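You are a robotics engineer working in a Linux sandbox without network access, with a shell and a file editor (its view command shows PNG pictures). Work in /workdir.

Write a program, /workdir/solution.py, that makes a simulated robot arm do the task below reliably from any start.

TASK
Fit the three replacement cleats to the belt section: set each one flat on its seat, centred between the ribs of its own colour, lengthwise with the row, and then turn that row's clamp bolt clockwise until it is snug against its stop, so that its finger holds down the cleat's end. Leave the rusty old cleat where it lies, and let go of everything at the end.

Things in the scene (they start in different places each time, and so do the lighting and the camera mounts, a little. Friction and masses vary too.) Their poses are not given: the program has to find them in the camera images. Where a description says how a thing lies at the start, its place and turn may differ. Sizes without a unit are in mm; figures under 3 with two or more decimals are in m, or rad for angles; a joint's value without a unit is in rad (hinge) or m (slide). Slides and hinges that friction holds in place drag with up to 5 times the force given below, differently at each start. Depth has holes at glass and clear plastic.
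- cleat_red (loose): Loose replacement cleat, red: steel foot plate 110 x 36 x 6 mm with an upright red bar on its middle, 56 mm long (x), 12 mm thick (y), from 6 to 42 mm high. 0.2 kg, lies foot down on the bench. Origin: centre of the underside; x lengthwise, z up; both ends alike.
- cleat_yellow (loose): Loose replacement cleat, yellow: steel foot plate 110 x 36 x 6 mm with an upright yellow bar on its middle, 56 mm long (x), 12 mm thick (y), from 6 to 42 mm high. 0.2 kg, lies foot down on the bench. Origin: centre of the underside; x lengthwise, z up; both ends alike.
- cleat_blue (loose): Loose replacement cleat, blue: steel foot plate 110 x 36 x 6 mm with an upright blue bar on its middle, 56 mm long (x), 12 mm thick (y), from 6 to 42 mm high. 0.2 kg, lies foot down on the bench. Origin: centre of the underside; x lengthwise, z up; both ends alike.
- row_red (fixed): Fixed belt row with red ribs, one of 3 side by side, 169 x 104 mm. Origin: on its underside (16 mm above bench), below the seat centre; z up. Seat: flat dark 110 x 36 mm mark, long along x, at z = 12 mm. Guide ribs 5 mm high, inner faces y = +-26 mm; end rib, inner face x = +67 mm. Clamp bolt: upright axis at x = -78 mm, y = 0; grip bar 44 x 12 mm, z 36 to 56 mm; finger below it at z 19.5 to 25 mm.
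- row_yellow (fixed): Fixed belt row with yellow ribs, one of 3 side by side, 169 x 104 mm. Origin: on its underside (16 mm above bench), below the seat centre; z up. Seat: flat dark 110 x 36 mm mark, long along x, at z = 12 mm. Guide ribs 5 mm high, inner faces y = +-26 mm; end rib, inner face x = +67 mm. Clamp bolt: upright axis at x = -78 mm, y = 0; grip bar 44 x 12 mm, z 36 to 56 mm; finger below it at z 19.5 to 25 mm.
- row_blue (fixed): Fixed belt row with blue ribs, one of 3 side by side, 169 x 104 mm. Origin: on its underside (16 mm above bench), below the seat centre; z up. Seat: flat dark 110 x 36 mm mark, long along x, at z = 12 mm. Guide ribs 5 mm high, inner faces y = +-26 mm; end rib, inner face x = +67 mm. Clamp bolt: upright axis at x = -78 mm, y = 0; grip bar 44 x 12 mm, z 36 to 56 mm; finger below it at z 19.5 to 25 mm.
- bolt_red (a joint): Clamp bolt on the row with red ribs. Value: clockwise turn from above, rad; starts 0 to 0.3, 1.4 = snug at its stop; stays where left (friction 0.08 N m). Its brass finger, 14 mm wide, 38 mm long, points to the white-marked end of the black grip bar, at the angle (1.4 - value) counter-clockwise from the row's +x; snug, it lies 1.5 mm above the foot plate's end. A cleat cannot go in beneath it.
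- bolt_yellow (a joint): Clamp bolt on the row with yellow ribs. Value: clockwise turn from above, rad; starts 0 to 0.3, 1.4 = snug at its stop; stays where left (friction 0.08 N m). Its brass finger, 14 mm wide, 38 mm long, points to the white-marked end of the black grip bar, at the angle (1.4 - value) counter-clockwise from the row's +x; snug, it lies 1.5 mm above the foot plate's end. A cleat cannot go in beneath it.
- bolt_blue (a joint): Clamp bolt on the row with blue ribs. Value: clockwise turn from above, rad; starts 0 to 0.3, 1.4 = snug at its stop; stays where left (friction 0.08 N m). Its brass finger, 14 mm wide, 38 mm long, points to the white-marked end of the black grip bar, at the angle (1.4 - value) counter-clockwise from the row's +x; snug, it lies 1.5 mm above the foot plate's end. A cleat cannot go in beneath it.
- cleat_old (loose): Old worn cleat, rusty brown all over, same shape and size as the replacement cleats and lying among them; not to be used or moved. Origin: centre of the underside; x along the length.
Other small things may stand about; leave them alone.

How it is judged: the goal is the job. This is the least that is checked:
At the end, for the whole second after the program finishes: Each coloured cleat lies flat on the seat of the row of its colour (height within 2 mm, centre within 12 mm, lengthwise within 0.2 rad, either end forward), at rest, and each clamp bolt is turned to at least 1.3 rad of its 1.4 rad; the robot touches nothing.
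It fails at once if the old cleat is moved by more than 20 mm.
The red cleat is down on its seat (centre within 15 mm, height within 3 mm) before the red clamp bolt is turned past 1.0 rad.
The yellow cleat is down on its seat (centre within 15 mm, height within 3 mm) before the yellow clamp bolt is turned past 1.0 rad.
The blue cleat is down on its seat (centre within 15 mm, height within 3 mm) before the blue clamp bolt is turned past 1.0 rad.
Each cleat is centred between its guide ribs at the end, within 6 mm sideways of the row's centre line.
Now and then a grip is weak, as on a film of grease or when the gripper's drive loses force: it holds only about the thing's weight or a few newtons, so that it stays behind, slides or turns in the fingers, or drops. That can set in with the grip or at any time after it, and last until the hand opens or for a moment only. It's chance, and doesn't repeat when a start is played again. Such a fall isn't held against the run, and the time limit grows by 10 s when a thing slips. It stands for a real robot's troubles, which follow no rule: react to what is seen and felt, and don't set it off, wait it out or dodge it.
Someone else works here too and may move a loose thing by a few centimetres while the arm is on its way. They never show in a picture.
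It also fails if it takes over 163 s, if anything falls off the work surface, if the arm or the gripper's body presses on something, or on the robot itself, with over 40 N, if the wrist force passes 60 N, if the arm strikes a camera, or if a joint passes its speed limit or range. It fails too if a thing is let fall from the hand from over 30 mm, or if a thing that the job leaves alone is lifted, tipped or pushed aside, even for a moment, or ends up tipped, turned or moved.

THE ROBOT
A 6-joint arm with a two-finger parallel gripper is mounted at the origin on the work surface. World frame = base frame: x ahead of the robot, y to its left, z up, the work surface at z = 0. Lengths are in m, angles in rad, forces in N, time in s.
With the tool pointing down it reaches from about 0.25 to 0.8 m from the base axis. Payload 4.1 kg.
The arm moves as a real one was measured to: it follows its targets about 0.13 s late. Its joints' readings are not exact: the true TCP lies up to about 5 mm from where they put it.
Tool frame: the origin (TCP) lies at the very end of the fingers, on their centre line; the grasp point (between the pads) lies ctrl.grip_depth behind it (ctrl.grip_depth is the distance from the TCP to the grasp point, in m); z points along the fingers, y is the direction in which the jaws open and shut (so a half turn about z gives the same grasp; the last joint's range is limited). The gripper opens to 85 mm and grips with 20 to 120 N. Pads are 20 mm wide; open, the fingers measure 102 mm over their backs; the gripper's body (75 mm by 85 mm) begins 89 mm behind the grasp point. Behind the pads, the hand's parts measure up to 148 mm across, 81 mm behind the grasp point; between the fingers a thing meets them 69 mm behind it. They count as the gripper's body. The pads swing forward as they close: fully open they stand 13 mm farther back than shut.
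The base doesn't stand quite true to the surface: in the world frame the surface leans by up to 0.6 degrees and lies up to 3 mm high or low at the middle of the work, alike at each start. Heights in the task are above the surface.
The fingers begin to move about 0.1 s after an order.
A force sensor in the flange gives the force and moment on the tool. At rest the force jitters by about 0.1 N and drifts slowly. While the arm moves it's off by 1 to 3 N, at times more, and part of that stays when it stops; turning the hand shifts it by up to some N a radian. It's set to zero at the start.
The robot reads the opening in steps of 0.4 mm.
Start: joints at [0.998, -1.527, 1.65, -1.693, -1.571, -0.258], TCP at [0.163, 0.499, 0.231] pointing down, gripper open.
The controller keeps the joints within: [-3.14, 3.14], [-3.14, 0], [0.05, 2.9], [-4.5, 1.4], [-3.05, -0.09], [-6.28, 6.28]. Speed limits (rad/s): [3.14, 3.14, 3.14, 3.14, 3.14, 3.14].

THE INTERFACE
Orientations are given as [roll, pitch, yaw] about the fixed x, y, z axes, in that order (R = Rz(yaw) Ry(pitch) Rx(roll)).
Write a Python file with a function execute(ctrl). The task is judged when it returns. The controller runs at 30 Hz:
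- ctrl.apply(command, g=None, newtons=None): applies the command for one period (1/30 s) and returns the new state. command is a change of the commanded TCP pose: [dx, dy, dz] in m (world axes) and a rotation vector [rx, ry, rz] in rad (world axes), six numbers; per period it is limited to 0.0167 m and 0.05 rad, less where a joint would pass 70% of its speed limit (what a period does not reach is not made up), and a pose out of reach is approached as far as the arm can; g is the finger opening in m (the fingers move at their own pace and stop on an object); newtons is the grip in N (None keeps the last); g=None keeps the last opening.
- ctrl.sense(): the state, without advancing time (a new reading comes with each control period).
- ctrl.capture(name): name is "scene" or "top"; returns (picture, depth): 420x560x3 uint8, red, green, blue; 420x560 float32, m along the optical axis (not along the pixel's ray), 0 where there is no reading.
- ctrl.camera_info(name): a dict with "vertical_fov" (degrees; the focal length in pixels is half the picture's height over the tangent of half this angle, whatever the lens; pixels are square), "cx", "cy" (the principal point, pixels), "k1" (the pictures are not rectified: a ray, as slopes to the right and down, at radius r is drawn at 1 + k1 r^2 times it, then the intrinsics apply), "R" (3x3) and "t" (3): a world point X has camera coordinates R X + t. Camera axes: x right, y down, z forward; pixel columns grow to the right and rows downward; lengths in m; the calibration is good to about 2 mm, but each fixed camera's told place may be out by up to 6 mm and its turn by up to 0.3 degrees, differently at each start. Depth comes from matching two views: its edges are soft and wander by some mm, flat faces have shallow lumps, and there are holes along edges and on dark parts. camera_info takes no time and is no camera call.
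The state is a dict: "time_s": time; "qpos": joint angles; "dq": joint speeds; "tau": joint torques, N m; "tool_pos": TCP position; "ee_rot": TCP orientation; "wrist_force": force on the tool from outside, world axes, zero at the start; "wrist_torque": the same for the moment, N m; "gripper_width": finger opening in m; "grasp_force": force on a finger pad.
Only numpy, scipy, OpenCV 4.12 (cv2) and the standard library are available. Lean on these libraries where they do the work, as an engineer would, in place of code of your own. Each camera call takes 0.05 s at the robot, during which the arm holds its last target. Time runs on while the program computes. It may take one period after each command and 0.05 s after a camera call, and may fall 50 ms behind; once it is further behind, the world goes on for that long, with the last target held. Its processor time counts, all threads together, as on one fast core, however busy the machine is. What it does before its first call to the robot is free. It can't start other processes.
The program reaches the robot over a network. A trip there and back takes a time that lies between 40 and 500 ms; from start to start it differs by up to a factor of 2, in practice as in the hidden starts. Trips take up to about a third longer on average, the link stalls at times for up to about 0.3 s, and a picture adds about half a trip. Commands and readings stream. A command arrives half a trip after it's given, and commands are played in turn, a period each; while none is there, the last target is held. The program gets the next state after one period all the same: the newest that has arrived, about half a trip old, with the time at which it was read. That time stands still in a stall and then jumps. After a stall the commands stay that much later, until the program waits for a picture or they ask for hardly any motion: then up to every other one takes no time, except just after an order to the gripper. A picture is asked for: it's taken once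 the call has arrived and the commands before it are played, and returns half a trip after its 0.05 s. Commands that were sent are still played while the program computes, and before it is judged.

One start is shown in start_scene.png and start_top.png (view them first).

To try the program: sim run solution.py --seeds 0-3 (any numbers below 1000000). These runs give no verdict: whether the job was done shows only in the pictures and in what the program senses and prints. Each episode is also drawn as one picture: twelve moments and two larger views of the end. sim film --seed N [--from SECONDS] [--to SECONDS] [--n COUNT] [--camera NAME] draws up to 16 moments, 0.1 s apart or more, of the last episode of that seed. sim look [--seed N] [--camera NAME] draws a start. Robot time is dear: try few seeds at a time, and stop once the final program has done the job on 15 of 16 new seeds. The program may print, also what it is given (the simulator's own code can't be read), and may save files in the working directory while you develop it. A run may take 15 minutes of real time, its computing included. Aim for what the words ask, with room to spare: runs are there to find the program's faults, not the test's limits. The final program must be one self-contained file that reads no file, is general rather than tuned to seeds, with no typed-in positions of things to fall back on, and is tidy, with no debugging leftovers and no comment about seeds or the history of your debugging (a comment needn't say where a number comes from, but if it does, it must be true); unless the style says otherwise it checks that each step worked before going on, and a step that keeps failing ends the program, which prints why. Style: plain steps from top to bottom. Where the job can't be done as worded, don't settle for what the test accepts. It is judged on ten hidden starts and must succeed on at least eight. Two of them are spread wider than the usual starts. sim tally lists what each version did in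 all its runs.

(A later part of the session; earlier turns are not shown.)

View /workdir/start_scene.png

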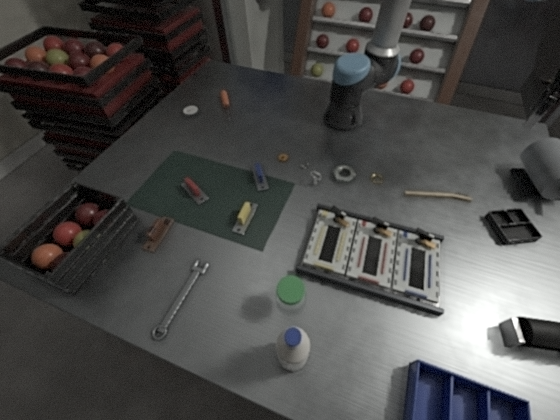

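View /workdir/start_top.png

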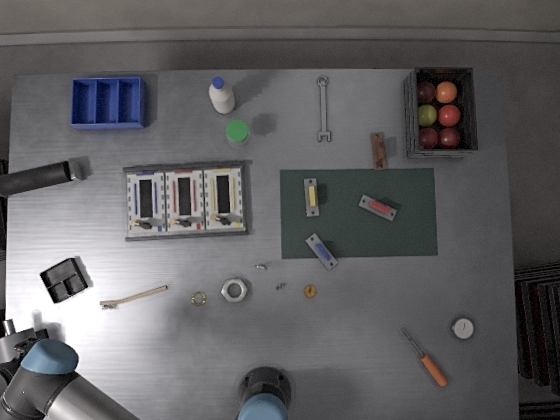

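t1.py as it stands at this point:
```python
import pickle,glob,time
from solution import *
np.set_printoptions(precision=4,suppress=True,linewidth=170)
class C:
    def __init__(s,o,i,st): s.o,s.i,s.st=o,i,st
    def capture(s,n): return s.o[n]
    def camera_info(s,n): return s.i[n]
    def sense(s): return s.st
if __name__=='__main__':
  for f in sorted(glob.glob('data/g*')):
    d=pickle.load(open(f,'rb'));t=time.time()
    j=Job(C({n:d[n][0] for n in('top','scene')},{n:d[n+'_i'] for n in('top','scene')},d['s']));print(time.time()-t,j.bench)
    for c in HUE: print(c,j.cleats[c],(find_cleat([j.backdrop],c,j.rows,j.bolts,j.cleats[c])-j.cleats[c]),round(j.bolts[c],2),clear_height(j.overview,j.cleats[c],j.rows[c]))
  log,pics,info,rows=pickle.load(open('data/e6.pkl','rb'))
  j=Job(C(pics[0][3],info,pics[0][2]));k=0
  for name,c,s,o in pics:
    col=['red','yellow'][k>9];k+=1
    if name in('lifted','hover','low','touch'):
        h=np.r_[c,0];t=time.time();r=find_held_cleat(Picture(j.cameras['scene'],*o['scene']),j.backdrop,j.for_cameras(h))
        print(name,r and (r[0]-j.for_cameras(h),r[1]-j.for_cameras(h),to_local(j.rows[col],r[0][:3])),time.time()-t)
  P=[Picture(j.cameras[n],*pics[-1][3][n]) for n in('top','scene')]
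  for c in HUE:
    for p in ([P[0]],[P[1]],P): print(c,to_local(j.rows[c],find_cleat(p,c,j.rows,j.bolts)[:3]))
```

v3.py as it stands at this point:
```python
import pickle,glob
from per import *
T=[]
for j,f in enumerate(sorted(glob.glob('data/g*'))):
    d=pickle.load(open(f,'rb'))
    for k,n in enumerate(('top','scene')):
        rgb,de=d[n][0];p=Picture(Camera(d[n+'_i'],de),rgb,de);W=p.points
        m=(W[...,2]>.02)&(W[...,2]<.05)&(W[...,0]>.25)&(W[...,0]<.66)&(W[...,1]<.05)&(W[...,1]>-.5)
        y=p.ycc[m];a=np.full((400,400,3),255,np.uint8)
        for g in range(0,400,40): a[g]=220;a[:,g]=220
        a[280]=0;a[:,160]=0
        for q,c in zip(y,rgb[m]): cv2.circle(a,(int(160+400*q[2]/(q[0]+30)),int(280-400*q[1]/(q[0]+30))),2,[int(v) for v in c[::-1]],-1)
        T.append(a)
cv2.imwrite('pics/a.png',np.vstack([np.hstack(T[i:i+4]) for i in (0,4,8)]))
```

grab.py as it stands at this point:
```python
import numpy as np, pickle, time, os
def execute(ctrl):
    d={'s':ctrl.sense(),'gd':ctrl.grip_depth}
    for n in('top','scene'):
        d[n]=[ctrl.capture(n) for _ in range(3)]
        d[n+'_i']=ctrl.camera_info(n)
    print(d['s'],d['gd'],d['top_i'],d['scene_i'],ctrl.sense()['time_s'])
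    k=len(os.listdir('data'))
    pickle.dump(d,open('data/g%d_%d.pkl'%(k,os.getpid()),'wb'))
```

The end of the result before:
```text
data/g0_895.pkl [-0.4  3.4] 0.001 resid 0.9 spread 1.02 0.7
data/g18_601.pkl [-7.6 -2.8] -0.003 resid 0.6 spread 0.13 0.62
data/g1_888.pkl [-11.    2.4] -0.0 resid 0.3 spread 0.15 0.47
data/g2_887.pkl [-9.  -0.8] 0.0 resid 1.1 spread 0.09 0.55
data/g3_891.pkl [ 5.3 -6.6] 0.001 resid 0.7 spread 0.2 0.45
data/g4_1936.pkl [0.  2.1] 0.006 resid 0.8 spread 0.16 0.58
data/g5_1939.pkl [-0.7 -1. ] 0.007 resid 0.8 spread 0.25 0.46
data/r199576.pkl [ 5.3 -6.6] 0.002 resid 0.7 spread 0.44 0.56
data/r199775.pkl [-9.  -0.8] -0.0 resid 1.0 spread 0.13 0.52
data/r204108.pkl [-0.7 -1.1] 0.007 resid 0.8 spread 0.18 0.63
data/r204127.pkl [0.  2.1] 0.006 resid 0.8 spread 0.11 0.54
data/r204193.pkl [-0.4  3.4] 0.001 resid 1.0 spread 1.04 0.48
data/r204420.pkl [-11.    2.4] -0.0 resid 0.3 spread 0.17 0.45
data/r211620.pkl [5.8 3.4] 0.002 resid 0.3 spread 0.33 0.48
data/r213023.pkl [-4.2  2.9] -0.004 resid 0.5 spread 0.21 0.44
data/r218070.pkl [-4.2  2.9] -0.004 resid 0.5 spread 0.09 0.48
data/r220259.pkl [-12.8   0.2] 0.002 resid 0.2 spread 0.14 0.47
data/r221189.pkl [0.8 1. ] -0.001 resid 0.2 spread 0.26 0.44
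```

```bash
cd /workdir; mkdir -p old; mv data/g* old/; sed -i 's/for _ in range(3)/for _ in range(1)/; s/^    print.*//' grab.py; sim run grab.py --seeds 200-219 >/dev/null; OMP_NUM_THREADS=1 python3 - <<'E'
from t1 import *
T=[]
for f in sorted(glob.glob('data/g*')):
    d=pickle.load(open(f,'rb'));o={n:d[n][0] for n in('top','scene')}
    try: j=Job(C(o,{n:d[n+'_i'] for n in o},d['s']))
    except Failure as e: print(f,'FAIL',e);continue
    out=[]
    for c in HUE:
        a=find_cleat([j.overview],c,j.rows,j.bolts) if spot_cleat(j.overview,c,j.belt) is not None else None
        b=find_cleat([j.backdrop],c,j.rows,j.bolts,j.cleats[c])
        e=lambda q:None if q is None else (round(1000*float(np.linalg.norm((q-j.cleats[c])[:3]))),round(float(wrap(q[3]-j.cleats[c][3])),2))
        out.append((e(a),e(b),round(float(j.bolts[c]),2),int(fingers_fit(j.overview,j.cleats[c])),int(find_tipped_cleat(j.overview,c,j.belt) is not None)))
    print(f[5:9],out)
    im=o['top'][0][...,::-1].copy()
    for c,k in zip(HUE,((0,0,255),(0,255,255),(255,0,0))):
        for q in (j.rows[c],j.cleats[c]): cv2.polylines(im,[cv2.convexHull(j.cameras['top'].project(to_world(q,box((-.065,.065),(-.026,.026),0))).astype(np.int32))],True,k,1)
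    T.append(im[60:300,70:510])
while len(T)%4: T.append(T[0]*0)
cv2.imwrite('pics/a.png',np.vstack([np.hstack(T[i:i+4]) for i in range(0,len(T),4)]))
E
```

View /workdir/pics/a.png

```text
g12_ [((0, 0.0), (3, 0.0), 0.11, 1, 0), ((1, 0.01), (2, 0.02), 0.07, 1, 0), ((1, -0.0), (2, -0.02), 0.22, 1, 0)]
g13_ [((0, -0.0), (1, -0.01), 0.22, 1, 0), ((0, 0.0), (0, -0.01), 0.15, 1, 0), ((0, 0.0), (1, -0.01), 0.09, 1, 0)]
g14_ [((0, 0.0), (2, -0.0), 0.15, 1, 0), ((0, 0.0), (1, -0.01), 0.2, 1, 0), ((0, 0.0), (1, 0.0), 0.17, 1, 0)]
g15_ [((0, 0.0), (3, -0.02), 0.11, 1, 0), ((0, 0.0), (2, 0.05), 0.22, 1, 0), ((0, 0.0), (4, -0.03), 0.05, 1, 0)]
g16_ [((0, -0.0), (1, 0.0), 0.21, 1, 0), ((0, 0.0), (0, -0.01), 0.22, 1, 0), ((0, 0.0), (1, -0.01), 0.2, 1, 0)]
g17_ [((1, -0.0), (2, -0.0), 0.12, 1, 0), ((1, -0.0), (2, -0.0), 0.13, 1, 0), ((1, 0.01), (2, -0.0), 0.24, 1, 0)]
g18_ [((0, -0.0), (0, 0.02), 0.2, 1, 0), ((1, -0.0), (1, 0.0), 0.14, 1, 0), ((0, 0.0), (1, -0.0), 0.2, 1, 0)]
g19_ [((1, -0.01), (2, -0.01), 0.23, 1, 0), ((1, 0.01), (1, -0.01), 0.03, 1, 0), ((1, 0.0), (2, -0.0), 0.15, 1, 0)]
g20_ [((1, 0.0), (4, -0.0), 0.14, 1, 0), ((0, 0.01), (1, -0.0), 0.01, 1, 0), ((0, 0.0), (5, -0.0), 0.14, 1, 0)]
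g21_ [((1, 0.0), (2, 0.01), 0.21, 1, 0), ((1, -0.0), (4, 0.02), 0.2, 1, 0), ((0, -0.01), (2, 0.02), 0.11, 1, 0)]
g22_ [((0, 0.0), (5, -0.03), 0.14, 1, 0), ((1, -0.0), (1, -0.01), 0.25, 1, 0), ((0, -0.0), (1, -0.0), 0.23, 1, 0)]
g23_ [((0, 0.0), (1, -0.0), 0.26, 1, 0), ((1, 0.0), (1, -0.0), 0.1, 1, 0), ((0, 0.0), (1, -0.01), 0.17, 1, 0)]
g24_ [((0, -0.0), (6, -0.02), 0.24, 1, 0), ((2, -0.01), (1, -0.0), 0.13, 1, 0), ((1, 0.01), (4, 0.0), 0.24, 1, 0)]
g25_ [((0, -0.01), (5, 0.0), 0.15, 1, 0), ((0, -0.01), (1, 0.01), 0.15, 1, 0), ((0, -0.01), (2, -0.0), 0.02, 1, 0)]
g26_ [((1, 0.0), (3, 0.01), 0.02, 1, 0), ((1, 0.0), (1, -0.0), 0.15, 1, 0), ((1, -0.0), (4, 0.0), 0.04, 1, 0)]
g27_ [((2, 0.0), (3, -0.01), 0.26, 1, 0), ((1, -0.0), (3, 0.01), 0.08, 1, 0), ((0, -0.0), (4, 0.01), 0.07, 1, 0)]
g28_ [((0, -0.0), (3, -0.0), 0.13, 1, 0), ((0, -0.0), (1, 0.0), 0.27, 1, 0), ((0, 0.0), (3, 0.01), 0.08, 1, 0)]
g29_ [((3, -0.0), (3, 0.01), 0.26, 1, 0), ((4, 0.0), (2, 0.0), 0.18, 1, 0), ((1, -0.0), (2, 0.0), 0.21, 1, 0)]
g30_ [((1, -0.01), (2, 0.0), 0.18, 1, 0), ((0, -0.0), (3, 0.01), 0.28, 1, 0), ((0, 0.0), (3, -0.0), 0.1, 1, 0)]
g31_ [((0, -0.0), (1, -0.01), 0.15, 1, 0), ((0, 0.0), (1, -0.02), 0.2, 1, 0), ((1, 0.0), (2, -0.0), 0.06, 1, 0)]
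```

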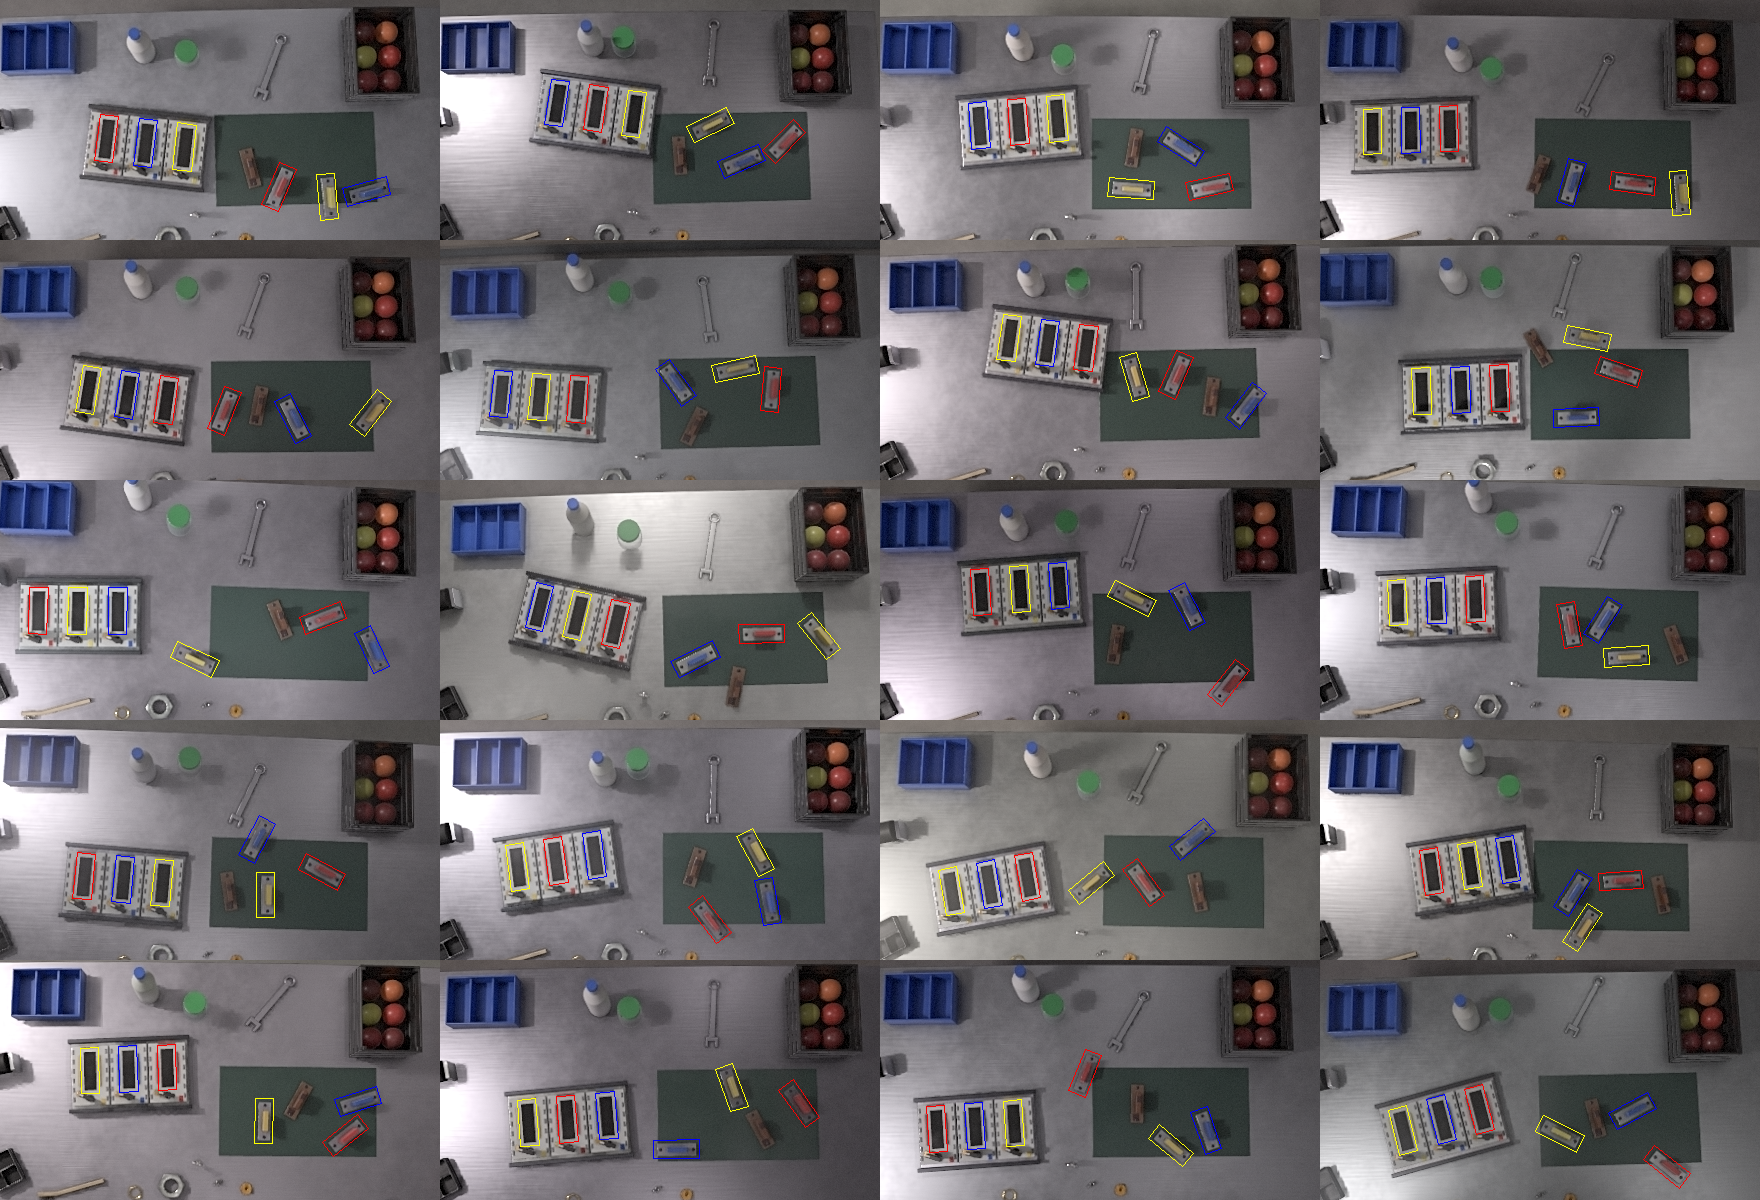

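```bash
cd /workdir; sed -n '1,125p' solution.py; awk 'length>120{print FNR}' solution.py; grep -n "print(" solution.py; sim run solution.py --seeds 102
```

```text
"""Fit three cleats to their belt rows and clamp them.

Things are located by fitting drawings of their known shapes to the pictures. A held cleat is
steered onto its seat with the scene camera, which also measures the offset between arm and
cameras. Seats and bolt stops are then found by feel, and the result is checked in both cameras.

A pose is (x, y, z, yaw, pitch). In the cameras' frame the bench is z = 0. Units: m, rad, N.
"""
from collections import Counter

import cv2
import numpy as np
from scipy import ndimage
from scipy.optimize import least_squares, linear_sum_assignment
from scipy.spatial.transform import Rotation
from scipy.special import expit

cv2.setNumThreads(1)

HUE = {"red": 108, "yellow": 160, "blue": -22}  # direction in the (Cb, Cr) plane, degrees

SEAT_Z = 0.028
ROW_PITCH = 0.110
BOLT_X = -0.078
BOLT_TOP = 0.044       # above the seat
BOLT_TRAVEL = 1.4
CLEAT_TOP = 0.042
REACH = 0.85

SEAT_AIM = 0.002       # towards the end rib, where there is more room than at the bolt
CLEAT_GRIP_Z = 0.017   # fingertips above the cleat's underside
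BOLT_GRIP_Z = 0.029    # fingertips above the seat
STEERING_GAPS = (0.016, 0.005)  # held cleat above its seat after each look
LANE_X = 0.02          # where along the rows a carried cleat crosses them
TRAVEL_Z = 0.13
PICK_OPENING = 0.048
BELT_OPENING = 0.036
ATTEMPTS = 5


class Failure(Exception):
    """The job cannot go on."""


class Setback(Exception):
    """A step did not work; the hand is empty, so it can be tried again."""


# ---------------------------------------------------------------- geometry

def wrap(angle, period=np.pi):
    return (angle + period / 2) % period - period / 2


def make_pose(position, yaw, pitch=0.0):
    return np.array([*position, yaw, pitch])


def shifted(pose, x=0.0, y=0.0, z=0.0, yaw=0.0, pitch=0.0):
    return pose + np.array([x, y, z, yaw, pitch])


def rotation(pose):
    return Rotation.from_rotvec([0, 0, pose[3]]) * Rotation.from_rotvec([0, pose[4], 0])


def to_world(pose, points):
    return np.asarray(points) @ rotation(pose).as_matrix().T + pose[:3]


def to_local(pose, points):
    return (np.asarray(points) - pose[:3]) @ rotation(pose).as_matrix()


def grid(xs, ys, z):
    x, y = np.meshgrid(xs, ys, indexing="ij")
    return np.dstack([x, y, np.full_like(x, z)])


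def box(x, y, z):
    """Corners of a box, or of a rectangle, from the values that each coordinate takes."""
    return np.reshape(np.meshgrid(x, y, z), (3, -1)).T


def disc(x, radius, z):
    return np.array([(x + radius * np.cos(a), radius * np.sin(a), c)
                     for a in np.arange(8) * np.pi / 4 for c in np.atleast_1d(z)])


# Models: lists of (paint, corners of a convex part), drawn in order.
ROW = [("seat", box((-.055, .055), (-.018, .018), 0)),
       ("rib", box((-.045, .045), (.026, .031), (0, .005))),
       ("rib", box((-.045, .045), (-.031, -.026), (0, .005)))]
PLATE = [("plate edge", box((-.055, .055), (-.018, .018), (0, .006))),
         ("plate", box((-.055, .055), (-.018, .018), .006)),
         ("hole", disc(.045, .007, .006)),
         ("hole", disc(-.045, .007, .006))]
BAR = [("bar side", box((-.028, .028), (-.006, .006), (.006, .042))),
       ("bar end", box(.028, (-.006, .006), (.006, .042))),
       ("bar top", box((-.028, .028), (-.006, .006), .042))]
BOLT = [("washer", disc(0, .010, 0)),
        ("finger side", box((0, .038), (-.007, .007), (.0075, .013))),
        ("finger top", box((0, .038), (-.007, .007), .013)),
        ("stem", disc(0, .008, (.013, .024))),
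        ("grip side", box((-.022, .022), (-.006, .006), (.024, .044))),
        ("grip top", box((-.022, .022), (-.006, .006), .044)),
        ("mark", box((.010, .022), (-.004, .004), .044))]
# A tipped cleat rests on an edge of its plate and an edge of its bar; the bar points along +y.
TIPPED = [(paint, Rotation.from_euler("x", -108, degrees=True).apply(corners) + [0, 0, .019]) for paint, corners in
          (BAR[0], ("bar face", box((-.028, .028), -.006, (.006, .042))),
           PLATE[0], ("plate rim", box((-.055, .055), -.018, (0, .006))))]


def pad(side):
    """Model of the finger pad on one side (+1 or -1) of a gripped bar; origin at the TCP."""
    return [("pad", box((-.011, .011), (side * .006, side * .013), (0, .045))),
            (f"pad face {side}", box((-.011, .011), side * .006, (0, .045)))]


def placed(model, pose):
    turn = rotation(pose).as_matrix().T
    return [(paint, corners @ turn + pose[:3]) for paint, corners in model]


def bolt_pose(row, value):
666:        print(f"At {self.ctrl.sense()['time_s']:.0f} s:")
670:            print(f"  {colour} cleat ({x:.1f}, {y:.1f}) mm and {turn:.2f} rad from its seat,",
770:            print(f"The {colour} cleat has been moved; following it.")
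934:                print("Done: all three cleats are seated and clamped.")
940:                        print(f"The {colour} cleat lies on its side; standing it up.")
952:                print(f"Setback with the {job.task}: {setback}.")
955:        print("Stopped:", failure)
seed 102: ran (103.19 s, 5.11 s of it while the program computed)
  peaks (forces smoothed over 0.04 s; joint_speed as a share of its limit): {'wrist_N': 12.99, 'joint_speed': 0.42}; upsets: ['cleat_red was moved 26 mm at 4.1 s']
  printed:
    At 2 s:
      red cleat (-99.6, -531.7) mm and -0.88 rad from its seat, bolt at 0.12 rad
      yellow cleat (65.3, -687.9) mm and 1.45 rad from its seat, bolt at 0.25 rad
      blue cleat (6.3, -292.0) mm and 0.47 rad from its seat, bolt at 0.12 rad
    Setback with the yellow cleat: it slipped out of the fingers.
    At 16 s:
      red cleat (-124.2, -525.9) mm and -0.88 rad from its seat, bolt at 0.12 rad
      yellow cleat (60.4, -657.1) mm and 1.36 rad from its seat, bolt at 0.25 rad
      blue cleat (6.1, -291.8) mm and 0.46 rad from its seat, bolt at 0.12 rad
    At 65 s:
      red cleat (2.5, 0.9) mm and -0.01 rad from its seat, bolt at 0.11 rad
      yellow cleat (3.0, 0.9) mm and -0.01 rad from its seat, bolt at 0.25 rad
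      blue cleat (2.4, 1.3) mm and -0.00 rad from its seat, bolt at 0.12 rad
    At 102 s:
      red cleat (2.6, -0.3) mm and -0.00 rad from its seat, bolt at 1.40 rad
      yellow cleat (3.3, 0.8) mm and -0.00 rad from its seat, bolt at 1.39 rad
      blue cleat (2.2, 0.8) mm and -0.02 rad from its seat, bolt at 1.40 rad
    Done: all three cleats are seated and clamped.
seed 102 drawn, picture: /workdir/pics/film_45_102.png
1 run
```

```bash
cd /workdir; wc -l solution.py; grep -E "^\s*(def|class) " solution.py | sort | uniq -d; md5sum solution.py; sim run solution.py --seeds 300-307 > f1.txt; python3 - <<'E'
import re
for b in re.split(r'\n(?=seed \d+:)',open('/workdir/f1.txt').read()):
    L=[l for l in b.split('\n') if l.strip() and 'drawn' not in l];last=max([i for i,l in enumerate(L) if l.strip().startswith('At ')] or [0])
    print('\n'.join(l for i,l in enumerate(L) if i<2 or i>last or not re.search('from its seat|printed',l)))
E
```

```text
955 solution.py
        def grasp(height):
    def __init__(self, ctrl):
ff3af54767a497c95d770e4839c1c530  solution.py
seed 300: ran (87.69 s, 4.22 s of it while the program computed)
  peaks (forces smoothed over 0.04 s; joint_speed as a share of its limit): {'wrist_N': 19.39, 'joint_speed': 0.61}; upsets: ['cleat_red was moved 15 mm at 4.7 s']
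    At 2 s:
    The red cleat has been moved; following it.
    At 51 s:
    At 86 s:
      red cleat (3.9, -0.6) mm and -0.01 rad from its seat, bolt at 1.38 rad
      yellow cleat (3.1, -0.6) mm and -0.00 rad from its seat, bolt at 1.40 rad
      blue cleat (2.6, -1.5) mm and 0.02 rad from its seat, bolt at 1.38 rad
    Done: all three cleats are seated and clamped.
seed 301: ran (89.49 s, 4.54 s of it while the program computed)
  peaks (forces smoothed over 0.04 s; joint_speed as a share of its limit): {'wrist_N': 17.46, 'joint_speed': 0.55}; upsets: ['cleat_red was moved 23 mm at 4.9 s']
    At 2 s:
    The red cleat has been moved; following it.
    At 51 s:
    At 88 s:
      red cleat (2.3, 0.2) mm and 0.00 rad from its seat, bolt at 1.40 rad
      yellow cleat (2.2, 1.0) mm and 0.02 rad from its seat, bolt at 1.39 rad
      blue cleat (3.2, 0.5) mm and -0.01 rad from its seat, bolt at 1.40 rad
    Done: all three cleats are seated and clamped.
seed 302: ran (82.08 s, 4.8 s of it while the program computed)
  peaks (forces smoothed over 0.04 s; joint_speed as a share of its limit): {'wrist_N': 16.26, 'joint_speed': 0.44}; upsets: ['cleat_red was moved 35 mm at 4.4 s']
    At 2 s:
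    The red cleat has been moved; following it.
    At 49 s:
    At 81 s:
      red cleat (3.0, 0.6) mm and -0.01 rad from its seat, bolt at 1.40 rad
      yellow cleat (1.6, 0.4) mm and 0.00 rad from its seat, bolt at 1.40 rad
      blue cleat (3.4, -0.5) mm and -0.00 rad from its seat, bolt at 1.41 rad
    Done: all three cleats are seated and clamped.
seed 303: ran (85.42 s, 5.22 s of it while the program computed)
  peaks (forces smoothed over 0.04 s; joint_speed as a share of its limit): {'wrist_N': 17.72, 'joint_speed': 0.5}
    At 2 s:
    At 49 s:
    At 84 s:
      red cleat (4.1, 0.7) mm and -0.00 rad from its seat, bolt at 1.39 rad
      yellow cleat (2.6, -0.2) mm and -0.01 rad from its seat, bolt at 1.37 rad
      blue cleat (2.4, 1.3) mm and -0.01 rad from its seat, bolt at 1.40 rad
    Done: all three cleats are seated and clamped.
seed 304: ran (84.88 s, 5.06 s of it while the program computed)
  peaks (forces smoothed over 0.04 s; joint_speed as a share of its limit): {'wrist_N': 14.23, 'joint_speed': 0.43}
    At 2 s:
    At 50 s:
    At 84 s:
      red cleat (3.3, -0.3) mm and 0.03 rad from its seat, bolt at 1.38 rad
      yellow cleat (3.0, -0.4) mm and -0.00 rad from its seat, bolt at 1.40 rad
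      blue cleat (2.7, -0.7) mm and 0.00 rad from its seat, bolt at 1.35 rad
    Done: all three cleats are seated and clamped.
seed 305: ran (93.59 s, 4.9 s of it while the program computed)
  peaks (forces smoothed over 0.04 s; joint_speed as a share of its limit): {'wrist_N': 14.84, 'joint_speed': 0.44}; upsets: ['cleat_red was moved 32 mm at 4.1 s']
    At 2 s:
    The red cleat has been moved; following it.
    Setback with the red cleat: it stayed behind when the hand rose.
    At 15 s:
    At 60 s:
    At 92 s:
      red cleat (3.9, 1.0) mm and 0.00 rad from its seat, bolt at 1.40 rad
      yellow cleat (3.7, 0.9) mm and -0.00 rad from its seat, bolt at 1.40 rad
      blue cleat (1.0, 0.3) mm and -0.01 rad from its seat, bolt at 1.37 rad
    Done: all three cleats are seated and clamped.
seed 306: ran (99.42 s, 5.53 s of it while the program computed)
  peaks (forces smoothed over 0.04 s; joint_speed as a share of its limit): {'wrist_N': 20.45, 'joint_speed': 0.57}; upsets: ['cleat_red was moved 31 mm at 5.4 s']
    At 2 s:
    The red cleat has been moved; following it.
    Setback with the red cleat: it stayed behind when the hand rose.
    At 45 s:
    At 64 s:
    At 98 s:
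      red cleat (3.8, -0.0) mm and -0.01 rad from its seat, bolt at 1.40 rad
      yellow cleat (3.2, 0.6) mm and 0.02 rad from its seat, bolt at 1.38 rad
      blue cleat (4.5, -0.1) mm and 0.02 rad from its seat, bolt at 1.40 rad
    Done: all three cleats are seated and clamped.
seed 307: ran (88.05 s, 4.57 s of it while the program computed)
  peaks (forces smoothed over 0.04 s; joint_speed as a share of its limit): {'wrist_N': 17.3, 'joint_speed': 0.44}
    At 2 s:
    At 54 s:
    At 87 s:
      red cleat (1.8, 0.9) mm and -0.00 rad from its seat, bolt at 1.39 rad
      yellow cleat (3.8, -1.1) mm and 0.00 rad from its seat, bolt at 1.37 rad
      blue cleat (2.9, -1.0) mm and 0.02 rad from its seat, bolt at 1.38 rad
    Done: all three cleats are seated and clamped.
8 run
```

```bash
cd /workdir; sim run solution.py --seeds 308-315 > f2.txt; python3 - <<'E'
import re
for b in re.split(r'\n(?=seed \d+:)',open('/workdir/f2.txt').read()):
    L=[l for l in b.split('\n') if l.strip() and 'drawn' not in l];last=max([i for i,l in enumerate(L) if l.strip().startswith('At ')] or [0])
    print('\n'.join(l for i,l in enumerate(L) if i<2 or i>last or not re.search('from its seat|printed',l)))
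E
sim tally; grep drawn f1.txt f2.txt; cp $(grep -o '/workdir/pics/.*306.png' f1.txt) pics/a.png
```

View /workdir/pics/a.png

```text
seed 308: ran (89.61 s, 5.0 s of it while the program computed)
  peaks (forces smoothed over 0.04 s; joint_speed as a share of its limit): {'wrist_N': 15.14, 'joint_speed': 0.43}; upsets: ['cleat_red was moved 21 mm at 5.3 s']
    At 2 s:
    The red cleat has been moved; following it.
    At 53 s:
    At 88 s:
      red cleat (3.7, -0.0) mm and -0.01 rad from its seat, bolt at 1.41 rad
      yellow cleat (3.9, -0.3) mm and -0.00 rad from its seat, bolt at 1.40 rad
      blue cleat (8.1, 1.2) mm and 0.01 rad from its seat, bolt at 1.38 rad
    Done: all three cleats are seated and clamped.
seed 309: ran (85.18 s, 4.21 s of it while the program computed)
  peaks (forces smoothed over 0.04 s; joint_speed as a share of its limit): {'wrist_N': 22.19, 'joint_speed': 0.44}
    At 1 s:
    At 49 s:
    At 84 s:
      red cleat (2.4, 2.3) mm and 0.01 rad from its seat, bolt at 1.35 rad
      yellow cleat (3.5, 1.2) mm and 0.02 rad from its seat, bolt at 1.40 rad
      blue cleat (1.6, -0.6) mm and 0.00 rad from its seat, bolt at 1.36 rad
    Done: all three cleats are seated and clamped.
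seed 310: ran (80.79 s, 4.44 s of it while the program computed)
  peaks (forces smoothed over 0.04 s; joint_speed as a share of its limit): {'wrist_N': 20.22, 'joint_speed': 0.59}
    At 2 s:
    At 45 s:
    At 79 s:
      red cleat (3.5, -0.9) mm and -0.01 rad from its seat, bolt at 1.41 rad
      yellow cleat (4.3, -0.9) mm and -0.01 rad from its seat, bolt at 1.40 rad
      blue cleat (4.5, -1.5) mm and -0.01 rad from its seat, bolt at 1.41 rad
    Done: all three cleats are seated and clamped.
seed 311: ran (94.02 s, 5.28 s of it while the program computed)
  peaks (forces smoothed over 0.04 s; joint_speed as a share of its limit): {'wrist_N': 16.34, 'joint_speed': 0.49}
    At 2 s:
    Setback with the red cleat: it slipped out of the fingers.
    At 43 s:
    At 60 s:
    At 93 s:
      red cleat (2.5, 0.9) mm and 0.00 rad from its seat, bolt at 1.38 rad
      yellow cleat (2.8, 1.6) mm and 0.01 rad from its seat, bolt at 1.40 rad
      blue cleat (1.7, 0.5) mm and -0.00 rad from its seat, bolt at 1.40 rad
    Done: all three cleats are seated and clamped.
seed 312: ran (92.93 s, 5.85 s of it while the program computed)
  peaks (forces smoothed over 0.04 s; joint_speed as a share of its limit): {'wrist_N': 15.54, 'joint_speed': 0.43}; upsets: ['cleat_red was moved 31 mm at 4.5 s']
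    At 2 s:
    The red cleat has been moved; following it.
    At 50 s:
    Setback with the blue bolt: its cleat is no longer on the seat.
    At 78 s:
    At 92 s:
      red cleat (1.2, 1.2) mm and -0.00 rad from its seat, bolt at 1.39 rad
      yellow cleat (2.6, 0.2) mm and -0.00 rad from its seat, bolt at 1.40 rad
      blue cleat (4.9, -1.7) mm and -0.02 rad from its seat, bolt at 1.39 rad
    Done: all three cleats are seated and clamped.
seed 313: ran (90.13 s, 5.0 s of it while the program computed)
  peaks (forces smoothed over 0.04 s; joint_speed as a share of its limit): {'wrist_N': 16.29, 'joint_speed': 0.62}; upsets: ['cleat_red was moved 16 mm at 4.1 s']
    At 2 s:
    The red cleat has been moved; following it.
    At 53 s:
    At 89 s:
      red cleat (3.9, -0.6) mm and -0.00 rad from its seat, bolt at 1.39 rad
      yellow cleat (2.5, 0.5) mm and 0.00 rad from its seat, bolt at 1.41 rad
      blue cleat (1.4, 1.7) mm and 0.00 rad from its seat, bolt at 1.41 rad
    Done: all three cleats are seated and clamped.
seed 314: ran (94.71 s, 4.18 s of it while the program computed)
  peaks (forces smoothed over 0.04 s; joint_speed as a share of its limit): {'wrist_N': 16.35, 'joint_speed': 0.46}; upsets: ['cleat_red was moved 18 mm at 5.0 s']
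    At 2 s:
    The red cleat has been moved; following it.
    At 58 s:
    At 93 s:
      red cleat (4.1, -0.2) mm and 0.00 rad from its seat, bolt at 1.40 rad
      yellow cleat (2.7, 1.0) mm and 0.01 rad from its seat, bolt at 1.41 rad
      blue cleat (3.7, -0.9) mm and 0.00 rad from its seat, bolt at 1.39 rad
    Done: all three cleats are seated and clamped.
seed 315: ran (85.55 s, 4.95 s of it while the program computed)
  peaks (forces smoothed over 0.04 s; joint_speed as a share of its limit): {'wrist_N': 16.7, 'joint_speed': 0.44}
    At 2 s:
    At 51 s:
    At 84 s:
      red cleat (2.1, 2.6) mm and -0.01 rad from its seat, bolt at 1.41 rad
      yellow cleat (1.3, 1.4) mm and 0.00 rad from its seat, bolt at 1.39 rad
      blue cleat (2.9, 1.2) mm and 0.00 rad from its seat, bolt at 1.38 rad
    Done: all three cleats are seated and clamped.
8 run
version 1, grab.py: 7 runs, on seeds 0-5,102; peak wrist force 0 N, highest fall 0 mm, largest shift of a thing to be left alone 0 mm
version 2, ex.py: 1 runs, on seeds 1; peak wrist force 11 N, highest fall 0 mm, largest shift of a thing to be left alone 0 mm
version 3, rec.py: 2 runs, on seeds 0-1; peak wrist force 44 N, highest fall 2 mm, largest shift of a thing to be left alone 0 mm
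version 4, rec.py: 4 runs, on seeds 2-5; peak wrist force 24 N, highest fall 0 mm, largest shift of a thing to be left alone 0 mm
version 5, rec1.py: 1 runs, on seeds 6; peak wrist force 16 N, highest fall 0 mm, largest shift of a thing to be left alone 0 mm
version 6, rec2.py: 2 runs, on seeds 7-8; peak wrist force 62 N, highest fall 49 mm, largest shift of a thing to be left alone 0 mm
version 7, rec3.py: 1 runs, on seeds 7; peak wrist force 15 N, highest fall 11 mm, largest shift of a thing to be left alone 0 mm
version 8, rec2.py: 2 runs, on seeds 8-9; peak wrist force 19 N, highest fall 38 mm, largest shift of a thing to be left alone 0 mm
version 9, solution.py: 4 runs, on seeds 100-103; peak wrist force 20 N, highest fall 1 mm, largest shift of a thing to be left alone 0 mm
version 10, grab.py: 20 runs, on seeds 200-219; peak wrist force 0 N, highest fall 0 mm, largest shift of a thing to be left alone 0 mm
version 11, solution.py as it stands: 17 runs, on seeds 102,300-315; peak wrist force 22 N, highest fall 22 mm, largest shift of a thing to be left alone 0 mm
f1.txt:seed 300 drawn, picture: /workdir/pics/film_53_300.png
f1.txt:seed 301 drawn, picture: /workdir/pics/film_53_301.png
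f1.txt:seed 302 drawn, picture: /workdir/pics/film_53_302.png
f1.txt:seed 303 drawn, picture: /workdir/pics/film_53_303.png
f1.txt:seed 304 drawn, picture: /workdir/pics/film_53_304.png
f1.txt:seed 305 drawn, picture: /workdir/pics/film_53_305.png
f1.txt:seed 306 drawn, picture: /workdir/pics/film_53_306.png
f1.txt:seed 307 drawn, picture: /workdir/pics/film_53_307.png
f2.txt:seed 308 drawn, picture: /workdir/pics/film_61_308.png
f2.txt:seed 309 drawn, picture: /workdir/pics/film_61_309.png
f2.txt:seed 310 drawn, picture: /workdir/pics/film_61_310.png
f2.txt:seed 311 drawn, picture: /workdir/pics/film_61_311.png
f2.txt:seed 312 drawn, picture: /workdir/pics/film_61_312.png
f2.txt:seed 313 drawn, picture: /workdir/pics/film_61_313.png
f2.txt:seed 314 drawn, picture: /workdir/pics/film_61_314.png
f2.txt:seed 315 drawn, picture: /workdir/pics/film_61_315.png
```

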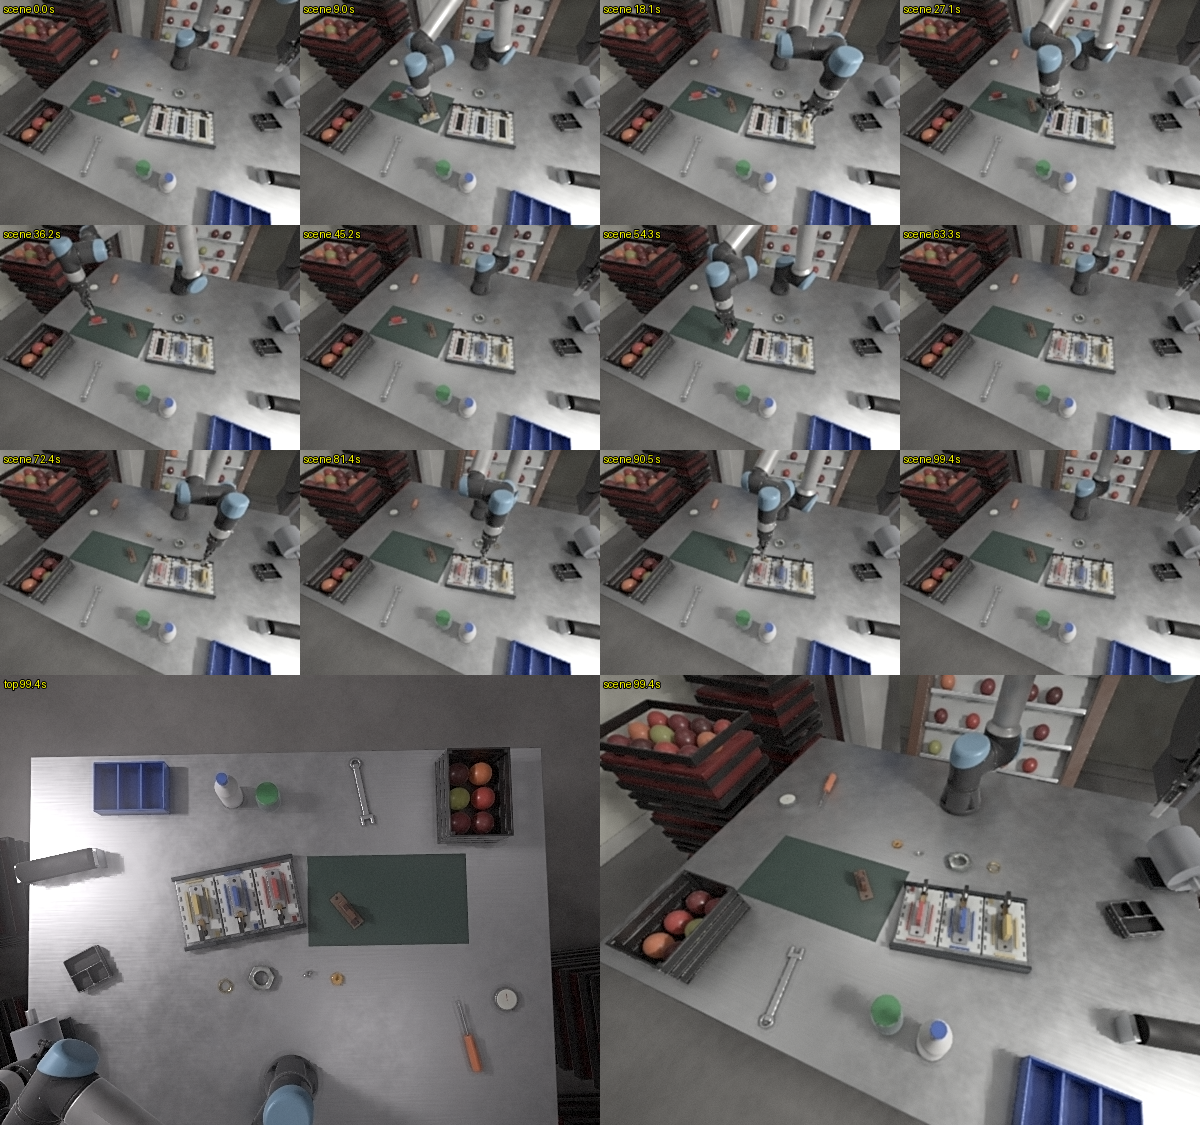

